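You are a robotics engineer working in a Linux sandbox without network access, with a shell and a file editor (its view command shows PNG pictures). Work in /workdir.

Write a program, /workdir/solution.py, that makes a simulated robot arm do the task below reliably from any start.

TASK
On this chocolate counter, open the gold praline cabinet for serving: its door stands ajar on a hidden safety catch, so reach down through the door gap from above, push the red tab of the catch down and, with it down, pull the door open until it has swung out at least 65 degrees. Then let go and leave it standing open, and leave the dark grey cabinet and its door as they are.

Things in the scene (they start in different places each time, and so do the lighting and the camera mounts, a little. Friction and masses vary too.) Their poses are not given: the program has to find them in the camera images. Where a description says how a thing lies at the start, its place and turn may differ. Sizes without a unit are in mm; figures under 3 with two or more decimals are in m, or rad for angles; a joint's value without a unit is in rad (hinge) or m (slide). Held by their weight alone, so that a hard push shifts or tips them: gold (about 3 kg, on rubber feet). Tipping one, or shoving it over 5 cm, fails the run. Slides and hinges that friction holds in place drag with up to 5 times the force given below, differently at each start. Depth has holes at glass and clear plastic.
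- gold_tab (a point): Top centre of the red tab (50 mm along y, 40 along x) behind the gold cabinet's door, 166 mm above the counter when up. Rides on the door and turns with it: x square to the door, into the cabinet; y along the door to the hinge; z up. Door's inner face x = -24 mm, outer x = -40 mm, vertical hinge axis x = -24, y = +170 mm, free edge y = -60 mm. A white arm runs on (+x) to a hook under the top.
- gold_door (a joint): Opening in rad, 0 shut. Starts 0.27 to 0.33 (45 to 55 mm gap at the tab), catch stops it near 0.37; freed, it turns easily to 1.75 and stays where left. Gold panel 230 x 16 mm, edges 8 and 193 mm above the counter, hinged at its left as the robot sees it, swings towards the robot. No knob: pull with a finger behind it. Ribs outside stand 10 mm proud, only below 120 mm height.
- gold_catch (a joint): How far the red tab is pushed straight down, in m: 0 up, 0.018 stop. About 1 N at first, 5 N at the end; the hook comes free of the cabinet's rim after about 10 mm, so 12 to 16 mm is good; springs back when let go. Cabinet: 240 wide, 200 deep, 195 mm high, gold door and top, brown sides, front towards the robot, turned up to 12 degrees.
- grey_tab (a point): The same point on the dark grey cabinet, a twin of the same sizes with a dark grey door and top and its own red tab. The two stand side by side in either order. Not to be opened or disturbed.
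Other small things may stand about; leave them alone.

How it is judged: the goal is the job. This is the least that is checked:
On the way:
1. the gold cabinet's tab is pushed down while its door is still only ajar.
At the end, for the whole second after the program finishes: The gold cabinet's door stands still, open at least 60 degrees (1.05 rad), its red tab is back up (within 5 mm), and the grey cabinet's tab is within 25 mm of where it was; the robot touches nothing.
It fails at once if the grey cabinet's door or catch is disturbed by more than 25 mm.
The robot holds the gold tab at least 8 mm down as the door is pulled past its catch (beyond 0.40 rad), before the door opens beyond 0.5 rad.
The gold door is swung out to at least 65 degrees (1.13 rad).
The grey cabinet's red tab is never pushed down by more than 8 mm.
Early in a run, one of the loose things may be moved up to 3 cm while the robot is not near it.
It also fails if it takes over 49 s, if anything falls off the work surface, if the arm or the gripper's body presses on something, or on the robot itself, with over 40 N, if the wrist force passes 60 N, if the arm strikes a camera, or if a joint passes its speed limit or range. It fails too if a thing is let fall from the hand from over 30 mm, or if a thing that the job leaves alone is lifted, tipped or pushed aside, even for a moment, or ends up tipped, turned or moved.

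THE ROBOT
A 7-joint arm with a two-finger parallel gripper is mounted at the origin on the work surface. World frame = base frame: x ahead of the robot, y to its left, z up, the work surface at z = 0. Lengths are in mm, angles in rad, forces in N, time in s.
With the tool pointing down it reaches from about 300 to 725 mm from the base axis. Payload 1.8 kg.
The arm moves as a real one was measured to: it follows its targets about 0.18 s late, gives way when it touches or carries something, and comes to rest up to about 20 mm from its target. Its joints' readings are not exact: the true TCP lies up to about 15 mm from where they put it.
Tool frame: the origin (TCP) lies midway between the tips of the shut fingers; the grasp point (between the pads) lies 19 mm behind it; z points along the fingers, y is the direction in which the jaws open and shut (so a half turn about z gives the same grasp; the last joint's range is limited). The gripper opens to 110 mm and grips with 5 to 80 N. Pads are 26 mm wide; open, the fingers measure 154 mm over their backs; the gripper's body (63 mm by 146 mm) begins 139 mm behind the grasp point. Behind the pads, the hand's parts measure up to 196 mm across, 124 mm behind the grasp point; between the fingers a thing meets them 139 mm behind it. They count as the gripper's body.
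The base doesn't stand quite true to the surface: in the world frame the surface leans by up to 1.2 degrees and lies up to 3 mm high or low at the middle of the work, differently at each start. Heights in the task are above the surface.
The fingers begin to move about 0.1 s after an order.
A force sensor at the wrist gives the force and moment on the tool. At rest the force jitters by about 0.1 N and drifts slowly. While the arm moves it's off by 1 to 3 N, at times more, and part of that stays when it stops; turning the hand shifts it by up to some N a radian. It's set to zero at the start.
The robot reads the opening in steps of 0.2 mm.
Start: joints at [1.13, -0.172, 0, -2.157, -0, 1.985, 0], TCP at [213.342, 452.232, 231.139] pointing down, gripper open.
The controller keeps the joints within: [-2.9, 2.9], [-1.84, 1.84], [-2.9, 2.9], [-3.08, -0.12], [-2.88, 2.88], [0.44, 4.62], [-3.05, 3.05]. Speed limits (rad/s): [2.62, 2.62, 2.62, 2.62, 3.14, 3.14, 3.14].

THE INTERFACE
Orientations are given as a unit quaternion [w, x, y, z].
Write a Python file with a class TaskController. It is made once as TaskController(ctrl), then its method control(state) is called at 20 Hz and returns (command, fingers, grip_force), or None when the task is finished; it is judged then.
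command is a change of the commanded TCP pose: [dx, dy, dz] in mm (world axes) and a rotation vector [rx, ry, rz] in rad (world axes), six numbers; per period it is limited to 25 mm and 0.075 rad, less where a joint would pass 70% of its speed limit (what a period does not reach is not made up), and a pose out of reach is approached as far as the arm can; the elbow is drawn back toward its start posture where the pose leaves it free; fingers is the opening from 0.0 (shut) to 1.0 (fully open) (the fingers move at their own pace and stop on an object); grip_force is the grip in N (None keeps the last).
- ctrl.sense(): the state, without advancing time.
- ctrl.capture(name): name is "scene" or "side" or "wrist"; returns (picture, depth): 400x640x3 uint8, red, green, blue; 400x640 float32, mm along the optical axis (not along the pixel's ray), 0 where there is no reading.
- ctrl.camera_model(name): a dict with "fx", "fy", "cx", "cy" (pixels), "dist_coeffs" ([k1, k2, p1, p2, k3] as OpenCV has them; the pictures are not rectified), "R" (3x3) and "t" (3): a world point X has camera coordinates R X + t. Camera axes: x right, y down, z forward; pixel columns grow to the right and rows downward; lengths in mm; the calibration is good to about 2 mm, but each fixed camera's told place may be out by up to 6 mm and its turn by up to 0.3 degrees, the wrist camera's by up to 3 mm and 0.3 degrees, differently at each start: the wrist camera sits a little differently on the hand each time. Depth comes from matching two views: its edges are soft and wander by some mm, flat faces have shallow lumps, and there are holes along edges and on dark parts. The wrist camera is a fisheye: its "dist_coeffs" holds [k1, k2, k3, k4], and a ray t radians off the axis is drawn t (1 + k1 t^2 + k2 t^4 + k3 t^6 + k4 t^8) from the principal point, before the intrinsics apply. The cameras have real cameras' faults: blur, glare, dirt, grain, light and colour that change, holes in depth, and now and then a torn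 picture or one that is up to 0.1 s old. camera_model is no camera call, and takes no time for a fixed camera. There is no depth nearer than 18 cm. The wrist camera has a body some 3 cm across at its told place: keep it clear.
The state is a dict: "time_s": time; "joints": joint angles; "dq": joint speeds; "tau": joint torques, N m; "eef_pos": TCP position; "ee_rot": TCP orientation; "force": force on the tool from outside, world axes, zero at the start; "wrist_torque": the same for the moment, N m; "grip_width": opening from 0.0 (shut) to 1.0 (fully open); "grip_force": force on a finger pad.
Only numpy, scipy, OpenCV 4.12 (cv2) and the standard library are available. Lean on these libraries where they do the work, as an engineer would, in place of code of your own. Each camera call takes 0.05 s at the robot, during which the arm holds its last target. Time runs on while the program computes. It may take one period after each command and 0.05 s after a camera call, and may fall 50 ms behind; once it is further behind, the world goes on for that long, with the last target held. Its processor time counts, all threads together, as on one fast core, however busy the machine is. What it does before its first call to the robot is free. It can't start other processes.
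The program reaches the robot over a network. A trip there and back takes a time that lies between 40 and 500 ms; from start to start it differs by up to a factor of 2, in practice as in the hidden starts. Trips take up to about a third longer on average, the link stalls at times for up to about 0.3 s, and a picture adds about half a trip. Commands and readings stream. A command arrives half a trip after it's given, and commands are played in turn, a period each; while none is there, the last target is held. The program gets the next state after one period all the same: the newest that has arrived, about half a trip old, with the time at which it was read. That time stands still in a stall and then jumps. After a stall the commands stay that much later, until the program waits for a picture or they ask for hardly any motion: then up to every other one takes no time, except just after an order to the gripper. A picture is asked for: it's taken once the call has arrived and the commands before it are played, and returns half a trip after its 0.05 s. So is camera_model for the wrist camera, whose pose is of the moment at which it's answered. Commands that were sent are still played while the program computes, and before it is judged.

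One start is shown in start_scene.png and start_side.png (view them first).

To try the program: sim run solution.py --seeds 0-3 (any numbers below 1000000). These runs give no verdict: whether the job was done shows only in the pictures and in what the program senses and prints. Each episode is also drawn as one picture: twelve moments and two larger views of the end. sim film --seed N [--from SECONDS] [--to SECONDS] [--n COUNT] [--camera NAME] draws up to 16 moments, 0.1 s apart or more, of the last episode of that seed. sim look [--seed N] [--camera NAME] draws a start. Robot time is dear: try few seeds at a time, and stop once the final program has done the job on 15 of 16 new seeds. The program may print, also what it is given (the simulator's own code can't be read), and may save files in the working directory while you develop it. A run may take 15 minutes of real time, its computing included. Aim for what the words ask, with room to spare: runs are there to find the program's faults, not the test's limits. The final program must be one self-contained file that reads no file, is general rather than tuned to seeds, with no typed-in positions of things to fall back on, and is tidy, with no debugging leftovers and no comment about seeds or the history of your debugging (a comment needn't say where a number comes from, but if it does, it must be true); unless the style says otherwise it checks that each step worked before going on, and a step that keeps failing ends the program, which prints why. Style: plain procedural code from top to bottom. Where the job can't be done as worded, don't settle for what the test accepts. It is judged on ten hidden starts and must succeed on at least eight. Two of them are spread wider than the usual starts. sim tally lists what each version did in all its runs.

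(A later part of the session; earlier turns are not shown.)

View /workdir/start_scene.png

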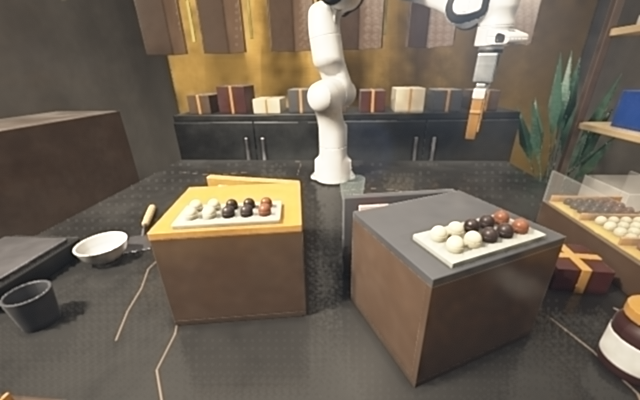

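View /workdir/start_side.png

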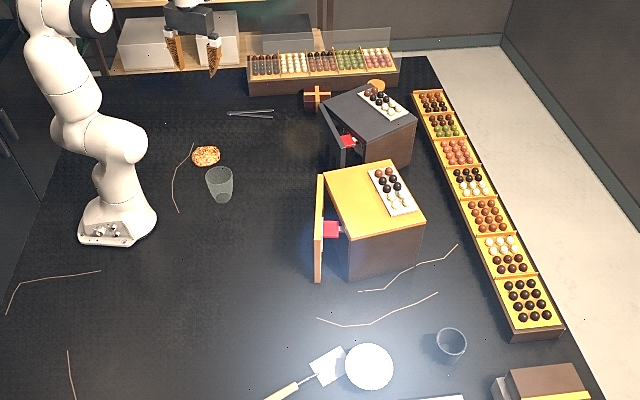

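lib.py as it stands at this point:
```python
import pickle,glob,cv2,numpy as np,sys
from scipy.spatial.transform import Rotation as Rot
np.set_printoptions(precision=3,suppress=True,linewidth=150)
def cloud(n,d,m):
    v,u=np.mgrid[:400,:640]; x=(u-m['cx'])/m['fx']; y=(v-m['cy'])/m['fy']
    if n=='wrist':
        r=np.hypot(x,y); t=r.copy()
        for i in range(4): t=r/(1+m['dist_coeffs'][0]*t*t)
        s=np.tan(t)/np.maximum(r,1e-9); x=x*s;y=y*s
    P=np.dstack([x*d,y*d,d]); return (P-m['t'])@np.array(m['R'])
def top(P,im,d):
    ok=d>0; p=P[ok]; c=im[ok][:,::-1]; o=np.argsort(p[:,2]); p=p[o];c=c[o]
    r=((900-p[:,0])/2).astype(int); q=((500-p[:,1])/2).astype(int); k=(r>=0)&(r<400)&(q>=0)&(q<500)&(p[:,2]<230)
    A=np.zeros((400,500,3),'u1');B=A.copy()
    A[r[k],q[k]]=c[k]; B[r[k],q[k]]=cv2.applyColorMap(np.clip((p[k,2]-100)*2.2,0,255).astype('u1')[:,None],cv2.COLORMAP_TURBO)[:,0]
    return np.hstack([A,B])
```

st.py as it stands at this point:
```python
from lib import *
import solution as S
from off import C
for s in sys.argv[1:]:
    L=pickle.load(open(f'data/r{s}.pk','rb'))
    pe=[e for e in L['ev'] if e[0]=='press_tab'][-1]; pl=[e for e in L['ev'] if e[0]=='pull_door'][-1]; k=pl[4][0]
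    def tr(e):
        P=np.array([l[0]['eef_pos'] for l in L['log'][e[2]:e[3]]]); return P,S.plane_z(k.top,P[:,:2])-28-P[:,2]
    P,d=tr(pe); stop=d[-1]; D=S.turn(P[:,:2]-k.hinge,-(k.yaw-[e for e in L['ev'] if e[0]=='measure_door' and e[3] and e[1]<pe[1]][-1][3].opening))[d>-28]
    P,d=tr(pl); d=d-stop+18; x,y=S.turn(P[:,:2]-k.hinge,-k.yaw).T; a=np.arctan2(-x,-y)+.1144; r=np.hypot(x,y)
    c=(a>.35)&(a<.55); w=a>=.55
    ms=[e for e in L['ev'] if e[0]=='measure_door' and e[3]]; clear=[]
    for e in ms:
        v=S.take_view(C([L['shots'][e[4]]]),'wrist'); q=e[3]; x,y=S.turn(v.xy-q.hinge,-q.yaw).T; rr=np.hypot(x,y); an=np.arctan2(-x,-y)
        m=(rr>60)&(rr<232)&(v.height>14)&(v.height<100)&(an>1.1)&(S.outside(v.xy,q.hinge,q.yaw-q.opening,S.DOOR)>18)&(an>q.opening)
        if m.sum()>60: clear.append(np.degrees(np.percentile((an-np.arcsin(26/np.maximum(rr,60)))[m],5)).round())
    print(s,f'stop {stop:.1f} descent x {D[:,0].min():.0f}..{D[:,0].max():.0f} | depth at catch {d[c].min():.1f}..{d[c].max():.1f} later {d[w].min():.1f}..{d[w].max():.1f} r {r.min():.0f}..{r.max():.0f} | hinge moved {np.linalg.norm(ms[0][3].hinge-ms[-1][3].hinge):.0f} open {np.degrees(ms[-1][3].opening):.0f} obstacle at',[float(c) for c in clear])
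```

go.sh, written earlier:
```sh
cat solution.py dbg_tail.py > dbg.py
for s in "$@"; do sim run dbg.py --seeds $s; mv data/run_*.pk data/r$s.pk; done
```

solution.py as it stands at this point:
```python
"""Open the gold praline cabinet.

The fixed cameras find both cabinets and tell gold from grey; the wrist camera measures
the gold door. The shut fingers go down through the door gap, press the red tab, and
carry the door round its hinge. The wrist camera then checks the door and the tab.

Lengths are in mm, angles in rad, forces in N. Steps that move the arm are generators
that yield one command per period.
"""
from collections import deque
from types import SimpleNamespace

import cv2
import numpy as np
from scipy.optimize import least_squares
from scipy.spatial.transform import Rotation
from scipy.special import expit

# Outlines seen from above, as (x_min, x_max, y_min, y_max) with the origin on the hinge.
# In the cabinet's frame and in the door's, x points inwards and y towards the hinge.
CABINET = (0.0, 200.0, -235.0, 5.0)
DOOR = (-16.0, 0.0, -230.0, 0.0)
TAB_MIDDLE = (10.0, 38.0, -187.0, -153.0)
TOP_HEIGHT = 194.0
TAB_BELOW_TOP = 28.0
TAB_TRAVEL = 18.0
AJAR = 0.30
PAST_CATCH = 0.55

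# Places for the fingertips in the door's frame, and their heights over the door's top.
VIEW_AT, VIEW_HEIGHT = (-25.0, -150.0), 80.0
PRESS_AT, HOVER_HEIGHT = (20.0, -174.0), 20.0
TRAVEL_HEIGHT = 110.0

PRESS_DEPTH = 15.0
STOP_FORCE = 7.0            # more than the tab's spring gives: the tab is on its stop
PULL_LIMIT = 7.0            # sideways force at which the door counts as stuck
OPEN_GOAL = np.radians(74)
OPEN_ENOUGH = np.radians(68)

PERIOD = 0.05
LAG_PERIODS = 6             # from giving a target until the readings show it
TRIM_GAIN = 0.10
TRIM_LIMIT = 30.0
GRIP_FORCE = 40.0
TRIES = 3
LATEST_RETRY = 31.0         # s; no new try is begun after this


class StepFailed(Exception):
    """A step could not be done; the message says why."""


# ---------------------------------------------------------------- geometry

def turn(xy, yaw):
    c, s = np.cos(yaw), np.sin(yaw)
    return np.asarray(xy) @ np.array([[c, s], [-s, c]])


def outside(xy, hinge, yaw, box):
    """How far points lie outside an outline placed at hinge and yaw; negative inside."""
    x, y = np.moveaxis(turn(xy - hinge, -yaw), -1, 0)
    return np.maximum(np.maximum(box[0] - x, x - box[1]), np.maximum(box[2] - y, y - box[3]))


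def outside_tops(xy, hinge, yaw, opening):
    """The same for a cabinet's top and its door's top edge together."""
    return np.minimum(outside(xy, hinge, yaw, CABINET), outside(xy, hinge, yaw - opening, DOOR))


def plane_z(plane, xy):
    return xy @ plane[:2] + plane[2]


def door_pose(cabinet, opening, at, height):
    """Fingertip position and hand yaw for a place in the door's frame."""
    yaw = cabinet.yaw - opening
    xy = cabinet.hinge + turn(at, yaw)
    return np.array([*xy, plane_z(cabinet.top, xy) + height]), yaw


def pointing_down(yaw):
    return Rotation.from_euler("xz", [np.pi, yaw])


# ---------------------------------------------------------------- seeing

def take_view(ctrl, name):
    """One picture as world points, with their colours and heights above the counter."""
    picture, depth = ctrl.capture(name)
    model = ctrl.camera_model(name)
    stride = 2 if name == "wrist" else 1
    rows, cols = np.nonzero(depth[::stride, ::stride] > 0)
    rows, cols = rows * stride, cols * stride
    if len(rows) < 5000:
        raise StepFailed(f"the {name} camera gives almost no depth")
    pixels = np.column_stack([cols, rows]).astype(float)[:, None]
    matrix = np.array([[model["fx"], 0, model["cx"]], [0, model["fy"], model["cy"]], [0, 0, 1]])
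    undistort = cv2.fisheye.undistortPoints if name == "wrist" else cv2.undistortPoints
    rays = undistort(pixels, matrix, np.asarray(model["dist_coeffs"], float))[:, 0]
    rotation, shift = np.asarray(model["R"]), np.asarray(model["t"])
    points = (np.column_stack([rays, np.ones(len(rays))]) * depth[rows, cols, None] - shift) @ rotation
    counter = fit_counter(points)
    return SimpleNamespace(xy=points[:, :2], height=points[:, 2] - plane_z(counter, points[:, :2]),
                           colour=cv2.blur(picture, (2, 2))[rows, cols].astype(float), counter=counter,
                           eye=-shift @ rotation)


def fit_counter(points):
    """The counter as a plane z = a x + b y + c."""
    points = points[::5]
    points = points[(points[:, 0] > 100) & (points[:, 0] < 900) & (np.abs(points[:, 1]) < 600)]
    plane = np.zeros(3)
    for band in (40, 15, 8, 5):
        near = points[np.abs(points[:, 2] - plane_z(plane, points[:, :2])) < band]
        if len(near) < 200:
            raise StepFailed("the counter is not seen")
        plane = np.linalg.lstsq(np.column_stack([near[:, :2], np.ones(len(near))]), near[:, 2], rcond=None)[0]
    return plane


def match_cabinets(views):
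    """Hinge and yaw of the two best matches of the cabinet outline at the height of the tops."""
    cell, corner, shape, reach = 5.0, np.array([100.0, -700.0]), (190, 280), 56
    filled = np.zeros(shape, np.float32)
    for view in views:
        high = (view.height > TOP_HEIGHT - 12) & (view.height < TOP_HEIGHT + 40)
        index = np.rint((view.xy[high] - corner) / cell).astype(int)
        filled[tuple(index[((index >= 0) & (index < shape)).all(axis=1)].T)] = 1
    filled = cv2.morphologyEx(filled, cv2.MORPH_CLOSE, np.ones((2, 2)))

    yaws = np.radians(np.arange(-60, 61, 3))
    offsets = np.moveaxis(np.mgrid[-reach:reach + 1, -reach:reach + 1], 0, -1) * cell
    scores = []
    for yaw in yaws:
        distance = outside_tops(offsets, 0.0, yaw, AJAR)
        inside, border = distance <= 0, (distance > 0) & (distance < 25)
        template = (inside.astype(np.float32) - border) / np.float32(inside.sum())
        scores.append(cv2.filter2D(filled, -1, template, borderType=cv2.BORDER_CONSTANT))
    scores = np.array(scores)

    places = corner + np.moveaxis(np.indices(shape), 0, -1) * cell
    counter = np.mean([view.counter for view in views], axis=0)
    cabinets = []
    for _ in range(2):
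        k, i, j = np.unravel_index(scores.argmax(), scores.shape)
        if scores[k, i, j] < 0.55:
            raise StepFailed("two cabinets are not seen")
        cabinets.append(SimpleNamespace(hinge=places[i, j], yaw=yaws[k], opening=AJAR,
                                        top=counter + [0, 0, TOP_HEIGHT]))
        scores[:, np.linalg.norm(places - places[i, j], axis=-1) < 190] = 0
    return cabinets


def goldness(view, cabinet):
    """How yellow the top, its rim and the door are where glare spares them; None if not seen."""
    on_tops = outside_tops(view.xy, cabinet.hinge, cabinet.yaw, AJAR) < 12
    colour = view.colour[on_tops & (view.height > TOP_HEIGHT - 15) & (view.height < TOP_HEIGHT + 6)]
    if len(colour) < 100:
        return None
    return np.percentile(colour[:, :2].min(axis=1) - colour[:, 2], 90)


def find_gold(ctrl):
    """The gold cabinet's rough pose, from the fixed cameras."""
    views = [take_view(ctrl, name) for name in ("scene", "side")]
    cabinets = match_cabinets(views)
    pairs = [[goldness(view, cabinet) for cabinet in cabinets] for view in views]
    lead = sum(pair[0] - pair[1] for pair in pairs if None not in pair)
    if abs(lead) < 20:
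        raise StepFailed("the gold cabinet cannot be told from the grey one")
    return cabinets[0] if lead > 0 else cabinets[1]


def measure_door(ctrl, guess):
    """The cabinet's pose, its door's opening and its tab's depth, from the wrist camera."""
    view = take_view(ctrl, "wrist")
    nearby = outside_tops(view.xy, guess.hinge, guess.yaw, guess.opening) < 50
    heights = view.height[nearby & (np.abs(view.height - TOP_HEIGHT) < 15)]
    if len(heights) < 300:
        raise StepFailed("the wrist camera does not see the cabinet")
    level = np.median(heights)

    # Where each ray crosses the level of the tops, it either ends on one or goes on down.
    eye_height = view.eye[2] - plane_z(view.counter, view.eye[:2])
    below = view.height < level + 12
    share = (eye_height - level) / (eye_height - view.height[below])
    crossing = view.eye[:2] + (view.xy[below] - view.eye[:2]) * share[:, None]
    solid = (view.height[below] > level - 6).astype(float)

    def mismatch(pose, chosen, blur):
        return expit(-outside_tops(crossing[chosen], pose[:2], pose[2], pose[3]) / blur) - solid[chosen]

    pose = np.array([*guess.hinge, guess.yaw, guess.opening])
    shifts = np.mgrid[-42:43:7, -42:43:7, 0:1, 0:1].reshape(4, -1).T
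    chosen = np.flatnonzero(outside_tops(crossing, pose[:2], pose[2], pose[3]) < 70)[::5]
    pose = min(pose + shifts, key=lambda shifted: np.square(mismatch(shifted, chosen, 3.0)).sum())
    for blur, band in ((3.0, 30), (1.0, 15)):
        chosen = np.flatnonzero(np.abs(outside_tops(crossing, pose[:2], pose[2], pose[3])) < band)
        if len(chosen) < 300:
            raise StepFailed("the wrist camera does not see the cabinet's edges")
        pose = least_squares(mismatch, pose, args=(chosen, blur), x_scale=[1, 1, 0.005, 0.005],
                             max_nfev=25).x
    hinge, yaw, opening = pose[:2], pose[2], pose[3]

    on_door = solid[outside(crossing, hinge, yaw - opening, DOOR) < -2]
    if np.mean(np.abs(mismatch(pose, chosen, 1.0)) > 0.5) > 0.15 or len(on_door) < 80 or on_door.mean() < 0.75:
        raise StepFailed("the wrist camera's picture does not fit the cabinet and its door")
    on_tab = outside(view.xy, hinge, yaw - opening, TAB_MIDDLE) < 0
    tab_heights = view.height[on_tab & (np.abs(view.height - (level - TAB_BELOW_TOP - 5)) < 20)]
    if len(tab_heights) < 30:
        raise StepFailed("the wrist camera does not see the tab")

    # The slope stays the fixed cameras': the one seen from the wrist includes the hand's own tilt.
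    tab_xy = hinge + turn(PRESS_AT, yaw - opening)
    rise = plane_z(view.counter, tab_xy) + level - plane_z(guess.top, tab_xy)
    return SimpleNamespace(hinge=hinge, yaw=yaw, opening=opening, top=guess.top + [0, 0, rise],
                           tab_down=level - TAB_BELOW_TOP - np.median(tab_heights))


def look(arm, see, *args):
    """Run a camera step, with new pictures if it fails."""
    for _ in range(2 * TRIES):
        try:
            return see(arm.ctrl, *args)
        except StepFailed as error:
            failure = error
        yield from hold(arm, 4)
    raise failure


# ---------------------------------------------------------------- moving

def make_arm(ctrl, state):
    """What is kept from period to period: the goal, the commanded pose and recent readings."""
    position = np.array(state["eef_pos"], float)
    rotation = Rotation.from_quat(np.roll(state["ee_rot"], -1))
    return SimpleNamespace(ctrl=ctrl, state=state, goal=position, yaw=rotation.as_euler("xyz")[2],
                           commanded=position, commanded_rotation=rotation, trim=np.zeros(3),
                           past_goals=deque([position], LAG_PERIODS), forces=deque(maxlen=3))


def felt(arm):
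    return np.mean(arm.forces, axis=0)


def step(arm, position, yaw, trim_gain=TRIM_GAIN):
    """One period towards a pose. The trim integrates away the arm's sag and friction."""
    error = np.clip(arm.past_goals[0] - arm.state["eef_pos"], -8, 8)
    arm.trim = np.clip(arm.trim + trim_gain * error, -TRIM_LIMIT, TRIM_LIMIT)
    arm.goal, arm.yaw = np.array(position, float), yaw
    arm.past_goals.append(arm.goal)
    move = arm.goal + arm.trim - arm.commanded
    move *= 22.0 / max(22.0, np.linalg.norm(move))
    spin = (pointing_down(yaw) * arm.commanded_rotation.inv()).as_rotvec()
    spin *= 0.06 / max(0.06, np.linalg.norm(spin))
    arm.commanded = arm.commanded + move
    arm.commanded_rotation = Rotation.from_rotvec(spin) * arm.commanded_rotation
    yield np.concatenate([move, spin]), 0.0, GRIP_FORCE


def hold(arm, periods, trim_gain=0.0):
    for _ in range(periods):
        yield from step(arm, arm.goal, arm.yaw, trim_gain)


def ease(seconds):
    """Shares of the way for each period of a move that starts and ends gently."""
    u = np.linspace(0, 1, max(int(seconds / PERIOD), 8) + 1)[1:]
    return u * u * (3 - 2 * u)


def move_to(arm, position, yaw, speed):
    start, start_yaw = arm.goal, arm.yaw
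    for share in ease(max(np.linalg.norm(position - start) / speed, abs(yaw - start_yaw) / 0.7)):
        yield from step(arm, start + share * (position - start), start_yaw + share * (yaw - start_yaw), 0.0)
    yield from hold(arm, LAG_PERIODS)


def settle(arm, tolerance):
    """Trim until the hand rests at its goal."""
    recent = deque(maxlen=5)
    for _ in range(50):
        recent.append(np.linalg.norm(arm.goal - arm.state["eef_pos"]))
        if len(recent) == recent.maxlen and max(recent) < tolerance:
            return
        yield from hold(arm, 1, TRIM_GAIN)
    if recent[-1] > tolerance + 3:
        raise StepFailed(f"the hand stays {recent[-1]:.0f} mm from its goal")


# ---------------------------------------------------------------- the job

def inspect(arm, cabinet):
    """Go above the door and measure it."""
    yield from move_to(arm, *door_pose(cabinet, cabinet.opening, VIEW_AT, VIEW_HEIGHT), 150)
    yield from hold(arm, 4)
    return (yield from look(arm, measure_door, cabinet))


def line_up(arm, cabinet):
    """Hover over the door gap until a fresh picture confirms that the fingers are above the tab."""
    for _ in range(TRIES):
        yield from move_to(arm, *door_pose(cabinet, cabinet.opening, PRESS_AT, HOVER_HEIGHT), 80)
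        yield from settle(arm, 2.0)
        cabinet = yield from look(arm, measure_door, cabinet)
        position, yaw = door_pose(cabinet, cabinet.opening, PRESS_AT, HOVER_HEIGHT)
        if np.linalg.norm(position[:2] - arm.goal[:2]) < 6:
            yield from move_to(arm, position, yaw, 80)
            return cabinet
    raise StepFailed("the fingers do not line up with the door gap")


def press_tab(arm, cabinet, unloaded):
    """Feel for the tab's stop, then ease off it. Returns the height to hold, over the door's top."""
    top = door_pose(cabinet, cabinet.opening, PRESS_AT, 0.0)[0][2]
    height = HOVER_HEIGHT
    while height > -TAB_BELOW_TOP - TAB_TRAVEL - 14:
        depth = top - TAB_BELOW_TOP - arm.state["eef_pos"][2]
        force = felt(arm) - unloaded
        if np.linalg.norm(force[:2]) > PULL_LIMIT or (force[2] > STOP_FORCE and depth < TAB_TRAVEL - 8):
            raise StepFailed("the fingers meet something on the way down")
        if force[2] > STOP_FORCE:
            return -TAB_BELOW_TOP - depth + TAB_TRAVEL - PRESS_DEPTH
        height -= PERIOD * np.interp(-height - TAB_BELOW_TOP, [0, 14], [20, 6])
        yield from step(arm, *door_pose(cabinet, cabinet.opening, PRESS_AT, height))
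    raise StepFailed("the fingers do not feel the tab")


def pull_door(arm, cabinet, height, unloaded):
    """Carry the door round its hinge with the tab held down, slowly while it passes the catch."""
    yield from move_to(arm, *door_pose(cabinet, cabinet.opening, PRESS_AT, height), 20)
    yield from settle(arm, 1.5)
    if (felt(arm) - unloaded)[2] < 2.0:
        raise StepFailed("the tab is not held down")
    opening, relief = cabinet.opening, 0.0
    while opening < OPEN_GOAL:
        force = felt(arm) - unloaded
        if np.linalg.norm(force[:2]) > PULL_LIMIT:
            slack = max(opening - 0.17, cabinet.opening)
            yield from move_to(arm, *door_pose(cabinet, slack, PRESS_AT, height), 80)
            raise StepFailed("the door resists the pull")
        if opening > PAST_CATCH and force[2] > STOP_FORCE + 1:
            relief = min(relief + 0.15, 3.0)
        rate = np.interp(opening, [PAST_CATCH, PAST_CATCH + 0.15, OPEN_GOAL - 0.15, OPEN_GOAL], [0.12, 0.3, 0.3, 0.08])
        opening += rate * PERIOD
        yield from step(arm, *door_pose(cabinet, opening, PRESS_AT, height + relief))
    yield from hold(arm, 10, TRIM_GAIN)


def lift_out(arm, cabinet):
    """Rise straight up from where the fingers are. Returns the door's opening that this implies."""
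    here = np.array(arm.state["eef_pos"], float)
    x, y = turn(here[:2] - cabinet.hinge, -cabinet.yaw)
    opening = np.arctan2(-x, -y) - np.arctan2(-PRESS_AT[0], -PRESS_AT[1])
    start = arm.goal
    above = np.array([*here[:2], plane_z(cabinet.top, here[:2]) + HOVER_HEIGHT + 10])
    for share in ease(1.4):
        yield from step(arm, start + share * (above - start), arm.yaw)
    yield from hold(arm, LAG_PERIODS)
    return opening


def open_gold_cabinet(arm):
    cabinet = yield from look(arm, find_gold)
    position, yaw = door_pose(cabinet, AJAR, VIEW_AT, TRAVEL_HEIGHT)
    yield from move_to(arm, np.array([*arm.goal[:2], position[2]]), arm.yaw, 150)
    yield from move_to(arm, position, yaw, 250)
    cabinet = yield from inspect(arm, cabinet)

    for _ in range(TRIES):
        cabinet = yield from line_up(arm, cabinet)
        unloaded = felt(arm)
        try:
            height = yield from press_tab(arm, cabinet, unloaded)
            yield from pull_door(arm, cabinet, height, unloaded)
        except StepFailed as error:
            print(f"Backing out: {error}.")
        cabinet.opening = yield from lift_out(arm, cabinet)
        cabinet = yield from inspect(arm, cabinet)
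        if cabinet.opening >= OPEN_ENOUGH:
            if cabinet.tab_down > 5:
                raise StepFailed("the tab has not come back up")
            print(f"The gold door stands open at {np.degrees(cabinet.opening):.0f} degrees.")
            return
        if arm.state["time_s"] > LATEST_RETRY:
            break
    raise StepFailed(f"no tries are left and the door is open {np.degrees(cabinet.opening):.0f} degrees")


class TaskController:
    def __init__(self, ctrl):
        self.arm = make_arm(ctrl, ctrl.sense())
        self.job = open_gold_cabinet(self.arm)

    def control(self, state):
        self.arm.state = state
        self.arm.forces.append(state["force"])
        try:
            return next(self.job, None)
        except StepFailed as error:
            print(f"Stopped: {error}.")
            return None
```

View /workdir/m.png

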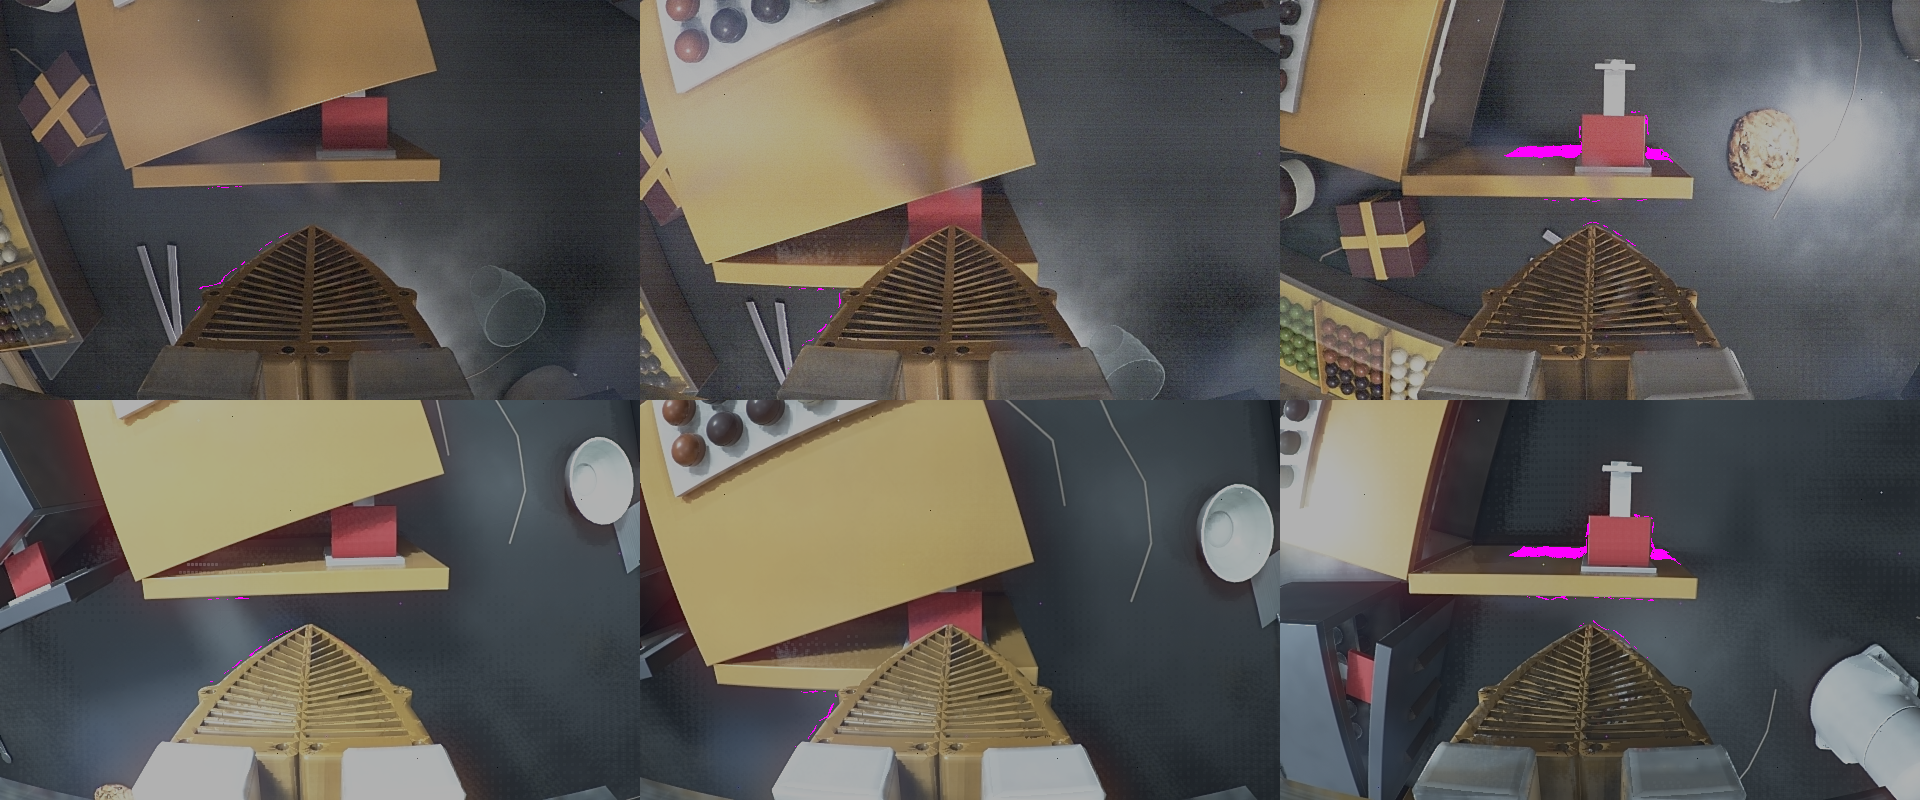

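```bash
cd /workdir; md5sum solution.py; sim run solution.py --seeds 101-104; sim run solution.py --seeds 105-108
```

```text
28e724f7d4ac185b70bdfaccfdba19e4  solution.py
seed 101: ran (27.09 s, 1.07 s of it while the program computed)
  peaks (forces smoothed over 0.04 s; joint_speed as a share of its limit): {'wrist_N': 10.48, 'joint_speed': 0.25}
  printed:
    The gold door stands open at 76 degrees.
seed 102: ran (11.71 s, 0.77 s of it while the program computed)
  peaks (forces smoothed over 0.04 s; joint_speed as a share of its limit): {'wrist_N': 1.77, 'joint_speed': 0.26}
  printed:
    Stopped: the hand stays 5 mm from its goal.
seed 103: ran (29.81 s, 1.07 s of it while the program computed)
  peaks (forces smoothed over 0.04 s; joint_speed as a share of its limit): {'wrist_N': 8.7, 'joint_speed': 0.24}
  printed:
    The gold door stands open at 75 degrees.
seed 104: ran (26.57 s, 0.9 s of it while the program computed)
  peaks (forces smoothed over 0.04 s; joint_speed as a share of its limit): {'wrist_N': 8.46, 'joint_speed': 0.22}
  printed:
    The gold door stands open at 74 degrees.
seed 101 drawn, picture: /workdir/pics/film_24_101.png
seed 102 drawn, picture: /workdir/pics/film_24_102.png
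seed 103 drawn, picture: /workdir/pics/film_24_103.png
seed 104 drawn, picture: /workdir/pics/film_24_104.png
4 run
seed 105: ran (27.11 s, 1.17 s of it while the program computed)
  peaks (forces smoothed over 0.04 s; joint_speed as a share of its limit): {'wrist_N': 9.5, 'joint_speed': 0.25}
  printed:
    The gold door stands open at 74 degrees.
seed 106: ran (29.28 s, 1.06 s of it while the program computed)
  peaks (forces smoothed over 0.04 s; joint_speed as a share of its limit): {'wrist_N': 8.33, 'joint_speed': 0.25}
  printed:
    The gold door stands open at 76 degrees.
seed 107: ran (27.32 s, 1.18 s of it while the program computed)
  peaks (forces smoothed over 0.04 s; joint_speed as a share of its limit): {'wrist_N': 8.22, 'joint_speed': 0.23}
  printed:
    The gold door stands open at 75 degrees.
seed 108: ran (27.05 s, 1.33 s of it while the program computed)
  peaks (forces smoothed over 0.04 s; joint_speed as a share of its limit): {'wrist_N': 8.87, 'joint_speed': 0.27}
  printed:
    The gold door stands open at 75 degrees.
seed 105 drawn, picture: /workdir/pics/film_28_105.png
seed 106 drawn, picture: /workdir/pics/film_28_106.png
seed 107 drawn, picture: /workdir/pics/film_28_107.png
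seed 108 drawn, picture: /workdir/pics/film_28_108.png
4 run
```

```bash
cd /workdir; bash go.sh 102; python3 - <<'E'
from lib import *
L=pickle.load(open('data/r102.pk','rb'))
for st,g,tr in L['log'][110:230:2]:
    print(f"{st['time_s']:.2f}",g.round(0),(st['eef_pos']-g).round(1),tr.round(1),st['joints'].round(3))
E
```

```text
seed 102: ran (11.71 s, 0.77 s of it while the program computed)
  peaks (forces smoothed over 0.04 s; joint_speed as a share of its limit): {'wrist_N': 1.77, 'joint_speed': 0.26}
  printed:
    0.0 find_gold hinge [ 515. -190.] yaw -3.0 open 17.2 top 183.5 tab 0.0
    6.0 measure_door hinge [ 509.63 -204.76] yaw -4.0 open 16.9 top 191.8 tab 0.8
    Stopped: the hand stays 5 mm from its goal.
seed 102 drawn, picture: /workdir/pics/film_29_102.png
1 run
6.78 [ 452. -346.  238.] [-16.6  23.9  23.5] [0. 0. 0.] [-0.25  -0.056 -0.369 -1.943 -0.038  1.883 -0.239]
6.88 [ 456. -354.  230.] [-20.8  31.8  31.7] [0. 0. 0.] [-0.253 -0.056 -0.367 -1.943 -0.037  1.883 -0.24 ]
6.98 [ 460. -362.  222.] [-23.6  38.2  38.1] [0. 0. 0.] [-0.261 -0.053 -0.361 -1.943 -0.034  1.889 -0.244]
7.08 [ 463. -368.  216.] [-24.9  41.   40.4] [0. 0. 0.] [-0.275 -0.042 -0.354 -1.943 -0.027  1.901 -0.251]
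7.18 [ 465. -373.  211.] [-25.   39.9  37.2] [0. 0. 0.] [-0.291 -0.025 -0.347 -1.943 -0.019  1.92  -0.262]
7.28 [ 466. -374.  210.] [-23.5  34.7  29. ] [0. 0. 0.] [-0.309 -0.    -0.341 -1.941 -0.009  1.94  -0.275]
7.38 [ 466. -374.  210.] [-20.5  27.   19.2] [0. 0. 0.] [-0.327  0.029 -0.334 -1.932  0.001  1.957 -0.287]
7.48 [ 466. -374.  210.] [-17.1  19.2  10.4] [0. 0. 0.] [-0.345  0.06  -0.326 -1.918  0.01   1.971 -0.298]
7.58 [ 466. -374.  210.] [-13.9  12.4   3.1] [0. 0. 0.] [-0.361  0.088 -0.318 -1.903  0.017  1.981 -0.307]
7.68 [ 466. -374.  210.] [-11.4   7.4  -2.1] [ 1.6 -1.5  0.2] [-0.375  0.109 -0.308 -1.889  0.021  1.986 -0.312]
7.78 [ 466. -374.  210.] [-10.1   4.9  -4.7] [ 3.2 -2.6  1. ] [-0.387  0.12  -0.299 -1.881  0.022  1.987 -0.313]
7.88 [ 466. -374.  210.] [-8.8  4.1 -5.1] [ 4.8 -3.4  2.1] [-0.398  0.125 -0.288 -1.876  0.022  1.987 -0.313]
7.97 [ 466. -374.  210.] [-7.8  4.  -4.3] [ 6.4 -4.2  3. ] [-0.406  0.125 -0.279 -1.874  0.022  1.987 -0.313]
8.08 [ 466. -374.  210.] [-6.7  3.8 -3.4] [ 7.8 -5.   3.7] [-0.416  0.125 -0.268 -1.872  0.022  1.987 -0.313]
8.18 [ 466. -374.  210.] [-5.8  3.2 -2.4] [ 9.  -5.7  4.2] [-0.425  0.125 -0.259 -1.869  0.022  1.987 -0.313]
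8.28 [ 466. -374.  210.] [-4.2  2.1 -1.2] [ 9.9 -6.2  4.5] [-0.434  0.127 -0.25  -1.864  0.022  1.987 -0.313]
8.38 [ 466. -374.  210.] [-2.   0.7 -0.1] [10.4 -6.4  4.6] [-0.443  0.13  -0.241 -1.857  0.022  1.987 -0.313]
8.47 [ 466. -374.  210.] [ 0.  -0.5  0.6] [10.5 -6.3  4.5] [-0.451  0.134 -0.233 -1.85   0.022  1.987 -0.313]
8.57 [ 466. -374.  210.] [ 2.  -1.6  1.1] [10.2 -6.1  4.3] [-0.458  0.138 -0.225 -1.844  0.022  1.987 -0.313]
8.68 [ 466. -374.  210.] [ 4.2 -2.9  1.4] [ 9.4 -5.5  4. ] [-0.466  0.144 -0.216 -1.836  0.022  1.987 -0.313]
8.78 [ 466. -374.  210.] [ 5.6 -3.7  1.4] [ 8.4 -4.8  3.8] [-0.474  0.147 -0.208 -1.831  0.022  1.987 -0.313]
8.88 [ 466. -374.  210.] [ 6.6 -4.1  1.4] [ 7.1 -4.   3.5] [-0.481  0.15  -0.201 -1.828  0.022  1.987 -0.313]
8.97 [ 466. -374.  210.] [ 7.  -4.1  1.2] [ 5.7 -3.2  3.2] [-0.487  0.151 -0.195 -1.827  0.022  1.987 -0.313]
9.08 [ 466. -374.  210.] [ 7.2 -3.9  1. ] [ 4.3 -2.4  3. ] [-0.493  0.151 -0.187 -1.827  0.022  1.987 -0.313]
9.18 [ 466. -374.  210.] [ 7.3 -3.7  0.9] [ 2.8 -1.7  2.8] [-0.499  0.151 -0.182 -1.827  0.022  1.987 -0.313]
9.28 [ 466. -374.  210.] [ 7.3 -3.6  0.8] [ 1.3 -0.9  2.7] [-0.505  0.151 -0.175 -1.827  0.022  1.987 -0.313]
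9.38 [ 466. -374.  210.] [ 7.3 -3.6  0.8] [-0.1 -0.2  2.5] [-0.511  0.151 -0.17  -1.827  0.022  1.987 -0.313]
9.48 [ 466. -374.  210.] [ 7.3 -3.6  0.7] [-1.6  0.5  2.4] [-0.516  0.151 -0.164 -1.827  0.022  1.987 -0.313]
9.58 [ 466. -374.  210.] [ 7.3 -3.6  0.6] [-3.   1.2  2.2] [-0.522  0.151 -0.159 -1.827  0.022  1.987 -0.313]
9.68 [ 466. -374.  210.] [ 7.2 -3.7  0.5] [-4.5  1.9  2.1] [-0.526  0.151 -0.155 -1.827  0.022  1.987 -0.313]
9.78 [ 466. -374.  210.] [ 6.8 -3.6  0. ] [-5.9  2.7  2.1] [-0.532  0.151 -0.15  -1.828  0.022  1.987 -0.313]
9.88 [ 466. -374.  210.] [ 6.1 -3.3 -0.8] [-7.1  3.3  2.2] [-0.537  0.151 -0.145 -1.829  0.022  1.987 -0.313]
9.97 [ 466. -374.  210.] [ 5.3 -2.9 -1.8] [-8.2  3.9  2.5] [-0.541  0.151 -0.141 -1.832  0.022  1.987 -0.313]
10.07 [ 466. -374.  210.] [ 4.1 -2.1 -2.6] [-9.1  4.4  3. ] [-0.545  0.149 -0.137 -1.835  0.022  1.987 -0.313]
```

```bash
cd /workdir; cat > tune.py <<'E'
import numpy as np
def sim(ki,lead,delay,band,e0):
    x=0;tr=0;q=[0]*delay;pe=e0;E=[]
    for k in range(120):
        e=np.clip(e0-x,-8,8); tr+=ki*(e+lead*(e-pe)); pe=e; q.append(tr); u=q.pop(0)+band*(1 if side else -1)
        d=u-x; x+=np.sign(d)*max(abs(d)-band,0)*(1-np.exp(-.05/.18)); E.append(e0-x)
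    E=np.array(E); return (np.flatnonzero(abs(E)>2.5)[-1]+1)*.05,-E.min()
for ki,lead in((.1,0),(.07,0),(.07,5),(.08,5),(.07,7),(.1,5),(.06,6)):
    print(ki,lead,end=': ')
    for side in(1,0):
      for dl in(3,6,10): print('%.1fs/%.1f'%sim(ki,lead,dl,8,10),end='  ')
      print('|',end=' ')
    print()
E
python3 tune.py
```

```text
0.1 0: 0.8s/1.1  4.4s/3.1  6.0s/6.2  | 1.8s/1.1  5.4s/3.1  6.0s/6.2  | 
0.07 0: 1.0s/0.2  1.1s/1.3  6.0s/3.3  | 2.5s/0.2  2.6s/1.3  6.0s/3.3  | 
0.07 5: 1.2s/-0.0  1.2s/-0.0  1.4s/1.1  | 2.7s/-0.0  2.7s/-0.0  2.8s/1.1  | 
0.08 5: 1.1s/-0.0  1.1s/-0.0  1.3s/1.8  | 2.4s/-0.0  2.4s/-0.0  2.6s/1.8  | 
0.07 7: 1.4s/-0.0  1.2s/-0.0  1.4s/0.4  | 2.8s/-0.1  2.7s/-0.0  2.8s/0.4  | 
0.1 5: 0.9s/-0.0  1.0s/0.2  4.3s/3.3  | 1.9s/-0.0  2.0s/0.2  5.3s/3.3  | 
0.06 6: 1.5s/-0.0  1.4s/-0.0  1.5s/0.1  | 3.2s/-0.1  3.1s/-0.0  3.2s/0.1  |
```

```bash
cd /workdir; python3 - <<'E'
s=open('solution.py').read()
s=s.replace("TRIM_GAIN = 0.10\n","TRIM_GAIN = 0.08            # integral gain per period\nTRIM_LEAD = 6.0             # proportional gain over integral gain: damps the trim on a slow link\n")
s=s.replace('''                           past_goals=deque([position], LAG_PERIODS), forces=deque(maxlen=3))''','''                           error=np.zeros(3), fresh=True, past_goals=deque([position], LAG_PERIODS),
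                           forces=deque(maxlen=3))''')
s=s.replace('''The trim integrates away the arm's sag and friction."""
    error = np.clip(arm.past_goals[0] - arm.state["eef_pos"], -8, 8)
    arm.trim = np.clip(arm.trim + trim_gain * error, -TRIM_LIMIT, TRIM_LIMIT)
''','''A PI trim makes up for the arm's sag and friction."""
    if arm.fresh:
        error = np.clip(arm.past_goals[0] - arm.state["eef_pos"], -8, 8)
        change = trim_gain * (error + TRIM_LEAD * (error - arm.error))
        arm.trim, arm.error = np.clip(arm.trim + change, -TRIM_LIMIT, TRIM_LIMIT), error
''')
s=s.replace('''start_yaw), 0.0)
    yield from hold(arm, LAG_PERIODS)
''','''start_yaw), 0.0)
    yield from come_to_rest(arm)
''')
s=s.replace('''def ease(seconds)''','''def come_to_rest(arm):
    """Hold the target until the readings show that the hand has all but stopped."""
    yield from hold(arm, LAG_PERIODS - 1)
    for _ in range(20):
        before = np.array(arm.state["eef_pos"])
        yield from hold(arm, 1)
        if arm.fresh and np.linalg.norm(arm.state["eef_pos"] - before) < 0.3:
            return


def ease(seconds)''')
s=s.replace('''arm.yaw)
    yield from hold(arm, LAG_PERIODS)
    return opening''','''arm.yaw)
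    yield from come_to_rest(arm)
    return opening''')
s=s.replace("VIEW_HEIGHT), 150)\n    yield from hold(arm, 4)\n","VIEW_HEIGHT), 150)\n")
s=s.replace("for _ in range(50):","for _ in range(70):").replace("recent = deque(maxlen=5)","recent = deque(maxlen=4)").replace("if recent[-1] > tolerance + 3:","if recent[-1] > tolerance + 5:")
s=s.replace("settle(arm, 2.0)","settle(arm, 2.5)").replace("settle(arm, 1.5)","settle(arm, 2.0)")
s=s.replace('''        self.arm.state = state
''','''        self.arm.fresh = state["time_s"] > self.arm.state["time_s"]
        self.arm.state = state
''')
open('solution.py','w').write(s)
E
bash go.sh 102 0 103; python3 st.py 102 0 103; python3 an.py 102 | cut -c1-120
```

```text
seed 102: ran (29.53 s, 1.08 s of it while the program computed)
  peaks (forces smoothed over 0.04 s; joint_speed as a share of its limit): {'wrist_N': 9.35, 'joint_speed': 0.26}
  printed:
    0.0 find_gold hinge [ 515. -190.] yaw -3.0 open 17.2 top 183.5 tab 0.0
    6.4 measure_door hinge [ 509.36 -204.14] yaw -4.0 open 16.7 top 191.9 tab 0.9
    9.8 measure_door hinge [ 509.54 -201.8 ] yaw -4.2 open 16.0 top 191.4 tab 0.8
    10.8 press_tab -> -39.99320083039726 Fxy max 2.0 Fz -0.4..7.0 q7 -0.31
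    15.4 pull_door -> None Fxy max 3.8 Fz 3.4..9.2 q7 0.68
    25.0 lift_out -> 1.2945787059563676 Fxy max 3.2 Fz -0.9..4.2 q7 0.69
    27.8 measure_door hinge [ 506.37 -206.88] yaw -4.2 open 74.8 top 190.8 tab 0.8
    The gold door stands open at 75 degrees.
seed 102 drawn, picture: /workdir/pics/film_30_102.png
1 run
seed 0: ran (28.18 s, 0.92 s of it while the program computed)
  peaks (forces smoothed over 0.04 s; joint_speed as a share of its limit): {'wrist_N': 8.8, 'joint_speed': 0.33}
  printed:
    0.0 find_gold hinge [635. 350.] yaw -18.0 open 17.2 top 208.8 tab 0.0
    5.2 measure_door hinge [634.32 338.27] yaw -16.0 open 18.8 top 207.3 tab 0.8
    7.9 measure_door hinge [632.06 340.07] yaw -16.0 open 18.0 top 206.5 tab 0.9
    9.0 press_tab -> -44.54671605494116 Fxy max 1.2 Fz -0.5..7.1 q7 0.94
    14.3 pull_door -> None Fxy max 3.5 Fz 3.6..8.9 q7 2.18
    23.1 lift_out -> 1.3102856186433205 Fxy max 3.7 Fz -0.7..5.2 q7 2.18
    26.3 measure_door hinge [633.24 340.87] yaw -15.9 open 73.8 top 205.3 tab 0.6
    The gold door stands open at 74 degrees.
seed 0 drawn, picture: /workdir/pics/film_31_0.png
1 run
seed 103: ran (29.07 s, 0.61 s of it while the program computed)
  peaks (forces smoothed over 0.04 s; joint_speed as a share of its limit): {'wrist_N': 8.94, 'joint_speed': 0.24}
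  printed:
    0.0 find_gold hinge [655. -40.] yaw 0.0 open 17.2 top 195.9 tab 0.0
    6.1 measure_door hinge [647.23 -63.69] yaw 1.7 open 17.0 top 199.6 tab 0.8
    9.6 measure_door hinge [647.01 -60.86] yaw 1.4 open 16.0 top 198.5 tab 0.8
    10.7 press_tab -> -44.05202616116017 Fxy max 0.8 Fz -0.3..7.2 q7 -0.11
    16.0 pull_door -> None Fxy max 3.3 Fz 3.5..8.9 q7 0.97
    24.9 lift_out -> 1.2967170817787057 Fxy max 1.9 Fz -0.9..4.2 q7 0.97
    27.4 measure_door hinge [645.04 -63.16] yaw 1.4 open 74.2 top 198.0 tab 0.5
    The gold door stands open at 74 degrees.
seed 103 drawn, picture: /workdir/pics/film_32_103.png
1 run
102 stop 15.0 descent x 20..23 | depth at catch 14.1..14.8 later 14.2..15.0 r 174..177 | hinge moved 4 open 75 obstacle at [54.0, 70.0, 84.0]
0 stop 19.5 descent x 20..21 | depth at catch 14.0..14.7 later 13.4..17.2 r 174..182 | hinge moved 3 open 74 obstacle at [108.0, 107.0, 98.0]
103 stop 19.0 descent x 20..23 | depth at catch 14.9..15.3 later 14.6..15.1 r 175..176 | hinge moved 2 open 74 obstacle at [103.0, 117.0, 87.0]
press_tab 10.84 depth -47.6 ang 15.9 r 173.1 err [0.7 2.  0.6] trim [ 4.2 -4.5  2.4] F [-0.1  0.   0. ]
press_tab 10.98 depth -47.6 ang 15.9 r 173.0 err [0.8 2.  3.6] trim [ 4.  -5.   2.5] F [ 0.  -0.   0.2]
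press_tab 11.13 depth -47.0 ang 16.0 r 173.3 err [0.5 1.8 6.1] trim [ 4.  -5.4  2.4] F [-0.1  0.4  0.4]
press_tab 11.29 depth -44.9 ang 16.2 r 173.5 err [-0.2  1.7  7. ] trim [ 4.3 -5.7  1.8] F [-0.2  0.3  0.1]
press_tab 11.44 depth -42.0 ang 16.4 r 173.5 err [-0.8  1.8  7. ] trim [ 4.7 -6.2  1.5] F [ 0.1  0.4 -0.1]
press_tab 11.58 depth -39.0 ang 16.2 r 173.8 err [-0.4  1.5  7. ] trim [ 4.7 -6.4  1.3] F [ 0.   0.4 -0.1]
press_tab 11.73 depth -35.8 ang 15.9 r 174.3 err [0.5 0.7 6.8] trim [ 4.2 -6.3  1.2] F [-0.2  0.2 -0. ]
press_tab 11.73 depth -35.8 ang 15.9 r 174.3 err [0.5 0.7 9.8] trim [ 4.2 -6.3  1.2] F [-0.2  0.2 -0. ]
press_tab 12.04 depth -31.2 ang 15.5 r 175.3 err [ 1.6 -0.5  8.2] trim [ 3.3 -5.6  0.2] F [-0.3  0.1 -0.2]
press_tab 12.19 depth -30.5 ang 15.3 r 175.4 err [ 1.9 -0.7 10.5] trim [ 2.8 -5.3 -1.8] F [ 0.1 -0.1  0.1]
press_tab 12.34 depth -28.8 ang 15.1 r 175.7 err [ 2.5 -1.1 11.8] trim [ 1.9 -4.9 -3.8] F [ 0.  -0.4  0.1]
press_tab 12.48 depth -25.3 ang 15.1 r 175.7 err [ 2.5 -1.1 11.3] trim [ 1.3 -4.6 -4.9] F [ 0.1 -0.   0.5]
press_tab 12.63 depth -20.1 ang 15.2 r 175.6 err [ 2.1 -0.9  9.1] trim [ 0.9 -4.5 -4.7] F [-0.5 -0.1  0.5]
press_tab 12.79 depth -14.4 ang 15.5 r 175.3 err [ 1.4 -0.5  6.4] trim [ 0.9 -4.5 -3.7] F [-0.1 -0.5 -0.1]
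press_tab 12.93 depth -10.3 ang 15.8 r 175.0 err [ 0.7 -0.1  5.3] trim [ 1.  -4.7 -3.1] F [0.1 0.1 0.2]
press_tab 13.09 depth -7.2 ang 15.9 r 174.8 err [0.2 0.3 5.2] trim [ 1.1 -4.9 -2.8] F [ 0.   0.1 -0.3]
press_tab 13.23 depth -5.4 ang 16.0 r 174.7 err [0.1 0.4 6.4] trim [ 1.1 -5.1 -3.4] F [-0.4  0.1  0.3]
press_tab 13.39 depth -3.5 ang 16.0 r 174.7 err [0.2 0.4 7.2] trim [ 1.  -5.1 -4.2] F [-0.2 -0.1  0.9]
press_tab 13.53 depth -2.4 ang 16.0 r 174.7 err [0.2 0.4 8.5] trim [ 1.  -5.2 -5.8] F [-0.4  0.2  1.7]
press_tab 13.69 depth -0.4 ang 15.9 r 174.7 err [0.3 0.4 8.5] trim [ 0.9 -5.3 -7.1] F [-0.6  0.3  2.3]
press_tab 13.83 depth 2.3 ang 15.9 r 174.7 err [0.3 0.4 7.5] trim [ 0.8 -5.4 -7.9] F [-0.9  0.3  2.4]
press_tab 13.99 depth 5.4 ang 15.9 r 174.6 err [0.3 0.5 5.8] trim [ 0.7 -5.6 -8. ] F [-0.4  0.6  3. ]
press_tab 14.14 depth 7.8 ang 15.9 r 174.6 err [0.4 0.5 4.7] trim [ 0.6 -5.7 -8.3] F [-0.5  0.9  3.8]
press_tab 14.29 depth 9.4 ang 15.9 r 174.5 err [0.4 0.5 4.2] trim [ 0.5 -5.8 -8.6] F [-0.6  1.1  4.1]
press_tab 14.44 depth 10.4 ang 15.9 r 174.5 err [0.4 0.5 4. ] trim [ 0.4 -6.  -9.2] F [-0.5  0.7  4.3]
press_tab 14.59 depth 11.4 ang 15.9 r 174.5 err [0.4 0.5 4. ] trim [ 0.3 -6.1 -9.8] F [-0.8  1.2  4.4]
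press_tab 14.72 depth 12.3 ang 15.9 r 174.5 err [0.4 0.6 4. ] trim [  0.2  -6.3 -10.4] F [-0.8  1.3  4.7]
press_tab 14.89 depth 13.5 ang 15.9 r 174.5 err [0.4 0.6 3.7] trim [  0.1  -6.4 -10.7] F [-0.8  1.   5. ]
press_tab 15.04 depth 14.5 ang 15.9 r 174.5 err [0.4 0.6 3.5] trim [ -0.   -6.5 -11. ] F [-0.6  1.3  5.2]
press_tab 15.19 depth 15.0 ang 15.9 r 174.5 err [0.6 0.5 4. ] trim [ -0.2  -6.6 -11.7] F [-1.   1.4  6.7]
press_tab 15.34 depth 15.0 ang 15.8 r 174.5 err [0.8 0.5 4.9] trim [ -0.4  -6.7 -12.8] F [-1.1  1.7  7. ]
pull_door 15.39 depth 15.0 ang 15.8 r 174.5 err [0.8 0.4 4.5] trim [ -0.4  -6.7 -12.8] F [-1.   1.6  7.3]
pull_door 15.64 depth 15.2 ang 15.5 r 174.5 err [ 1.5  0.3 -2. ] trim [ -0.4  -6.7 -12.8] F [-0.8  2.2  8.6]
pull_door 15.89 depth 15.2 ang 15.4 r 174.5 err [ 2.   0.2 -3.2] trim [ -0.4  -6.7 -12.8] F [-0.6  2.1  9. ]
pull_door 16.14 depth 15.2 ang 15.4 r 174.5 err [ 2.   0.2 -3.2] trim [ -0.8  -6.8 -12.3] F [-1.   1.9  8.6]
pull_door 16.39 depth 15.1 ang 15.4 r 174.5 err [ 2.   0.2 -3.1] trim [ -1.6  -6.8 -11.1] F [-0.9  2.   8.6]
pull_door 16.63 depth 15.1 ang 15.4 r 174.6 err [ 2.   0.1 -3.1] trim [-2.4 -6.9 -9.9] F [-0.8  2.1  7.8]
pull_door 16.89 depth 15.0 ang 15.4 r 174.6 err [ 2.   0.1 -3. ] trim [-3.2 -6.9 -8.7] F [-0.6  2.2  7.1]
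pull_door 17.14 depth 14.9 ang 15.4 r 174.6 err [ 2.   0.1 -2.9] trim [-4.  -6.9 -7.5] F [-0.3  2.5  6.4]
pull_door 17.39 depth 14.8 ang 15.4 r 174.7 err [ 2.  -0.  -2.9] trim [-4.8 -6.9 -6.4] F [-0.   2.6  5.8]
pull_door 17.64 depth 14.8 ang 15.4 r 174.7 err [ 2.  -0.1 -2.8] trim [-5.6 -6.8 -5.3] F [0.  2.6 5.3]
pull_door 17.88 depth 14.4 ang 15.3 r 174.9 err [ 2.  -0.2 -2.4] trim [-6.4 -6.7 -4.5] F [-0.5  3.2  5.1]
pull_door 18.13 depth 13.8 ang 15.3 r 175.0 err [ 2.1 -0.4 -1.8] trim [-7.3 -6.5 -4. ] F [-0.6  3.5  5. ]
pull_door 18.38 depth 13.3 ang 15.3 r 175.0 err [ 2.1 -0.4 -1.3] trim [-8.1 -6.3 -3.6] F [-0.4  3.5  5. ]
pull_door 18.63 depth 12.7 ang 15.3 r 175.0 err [ 2.1 -0.4 -0.7] trim [-9.  -6.2 -3.5] F [-0.   3.2  4.9]
pull_door 18.89 depth 12.3 ang 15.3 r 175.0 err [ 2.  -0.4 -0.3] trim [-9.7 -6.1 -3.5] F [0.6 3.3 4.6]
pull_door 19.14 depth 12.0 ang 15.4 r 175.0 err [ 2.9 -0.6 -0. ] trim [-10.5  -5.9  -3.6] F [1.  3.2 4.4]
pull_door 19.39 depth 11.7 ang 15.5 r 175.1 err [ 7.6 -2.   0.2] trim [-11.   -5.8  -3.8] F [1.7 2.7 4.6]
pull_door 19.63 depth 11.6 ang 17.0 r 175.8 err [ 7.9 -2.9  0.3] trim [-12.  -5.  -4.] F [2.2 3.1 4.6]
pull_door 19.89 depth 11.3 ang 19.6 r 176.3 err [ 5.3 -3.   0.6] trim [-10.9  -4.6  -4.3] F [2.4 2.1 4.5]
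pull_door 20.14 depth 11.1 ang 21.2 r 176.3 err [ 5.6 -3.2  0.8] trim [-10.8  -4.2  -4.8] F [1.7 1.3 4.1]
pull_door 20.27 depth 11.4 ang 21.8 r 176.3 err [ 8.6 -4.5  0.5] trim [-11.4  -3.7  -4.8] F [1.7 1.4 4.4]
pull_door 20.63 depth 11.6 ang 24.0 r 176.2 err [ 7.1 -4.2  0.4] trim [-12.   -3.   -4.8] F [1.5 0.8 4.6]
pull_door 20.89 depth 11.5 ang 25.6 r 176.2 err [ 7.2 -4.5  0.4] trim [-12.7  -2.2  -5. ] F [1.4 0.9 4.4]
pull_door 21.14 depth 11.6 ang 27.6 r 176.2 err [ 6.5 -4.4  0.3] trim [-12.8  -1.7  -5.1] F [1.9 1.2 4.8]
pull_door 21.39 depth 11.6 ang 29.4 r 176.2 err [ 5.9 -4.3  0.3] trim [-12.8  -1.2  -5.3] F [1.4 0.5 4.1]
pull_door 21.64 depth 11.7 ang 31.2 r 176.2 err [ 6.6 -5.   0.3] trim [-12.9  -0.7  -5.4] F [1.7 0.1 4.3]
pull_door 21.89 depth 11.8 ang 33.0 r 176.2 err [ 8.8 -6.8  0.1] trim [-13.2  -0.   -5.4] F [1.2 0.  4.5]
pull_door 22.14 depth 11.9 ang 35.3 r 176.2 err [11.7 -9.6 -0. ] trim [-13.9   0.9  -5.4] F [ 1.4 -0.4  4.9]
pull_door 22.35 depth 11.9 ang 37.9 r 176.2 err [ 15.1 -13.5  -0.1] trim [-15.5   2.7  -5.4] F [ 1.3 -0.6  4. ]
pull_door 22.64 depth 11.8 ang 42.8 r 176.3 err [ 12.6 -13.5  -0. ] trim [-15.3   3.3  -5.5] F [ 1.2 -0.2  4.4]
pull_door 22.88 depth 11.7 ang 47.5 r 176.6 err [ 10.5 -13.7   0.2] trim [-14.9   3.9  -5.6] F [ 2.4 -0.2  4.3]
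pull_door 23.13 depth 11.6 ang 51.9 r 176.5 err [  9.2 -14.1   0.3] trim [-14.5   4.3  -5.9] F [ 1.9 -0.4  3.9]
pull_door 23.38 depth 11.9 ang 56.2 r 176.5 err [  8.3 -14.9  -0.1] trim [-14.2   4.9  -5.8] F [ 1.5 -1.1  4.6]
pull_door 23.63 depth 11.9 ang 60.5 r 176.5 err [  7.1 -15.5  -0.1] trim [-13.9   5.5  -5.8] F [ 1.1 -0.5  3.8]
pull_door 23.89 depth 11.6 ang 65.0 r 176.6 err [  4.6 -13.3   0.2] trim [-13.3   5.8  -6. ] F [ 1.7 -0.9  4.4]
pull_door 24.14 depth 11.4 ang 68.9 r 176.7 err [ 2.  -9.2  0.4] trim [-12.6   5.9  -6.3] F [ 1.9 -0.2  3.7]
pull_door 24.38 depth 11.2 ang 71.5 r 176.8 err [ 0.6 -6.5  0.7] trim [-12.    6.1  -6.7] F [2.7 0.3 3.7]
pull_door 24.64 depth 11.3 ang 73.2 r 176.8 err [-0.7 -3.3  0.6] trim [-11.4   6.6  -6.9] F [ 2.7 -0.3  3.9]
pull_door 24.89 depth 11.5 ang 74.1 r 177.0 err [-1.8 -0.6  0.5] trim [-10.7   6.9  -7.1] F [ 3.  -0.1  3.9]
```

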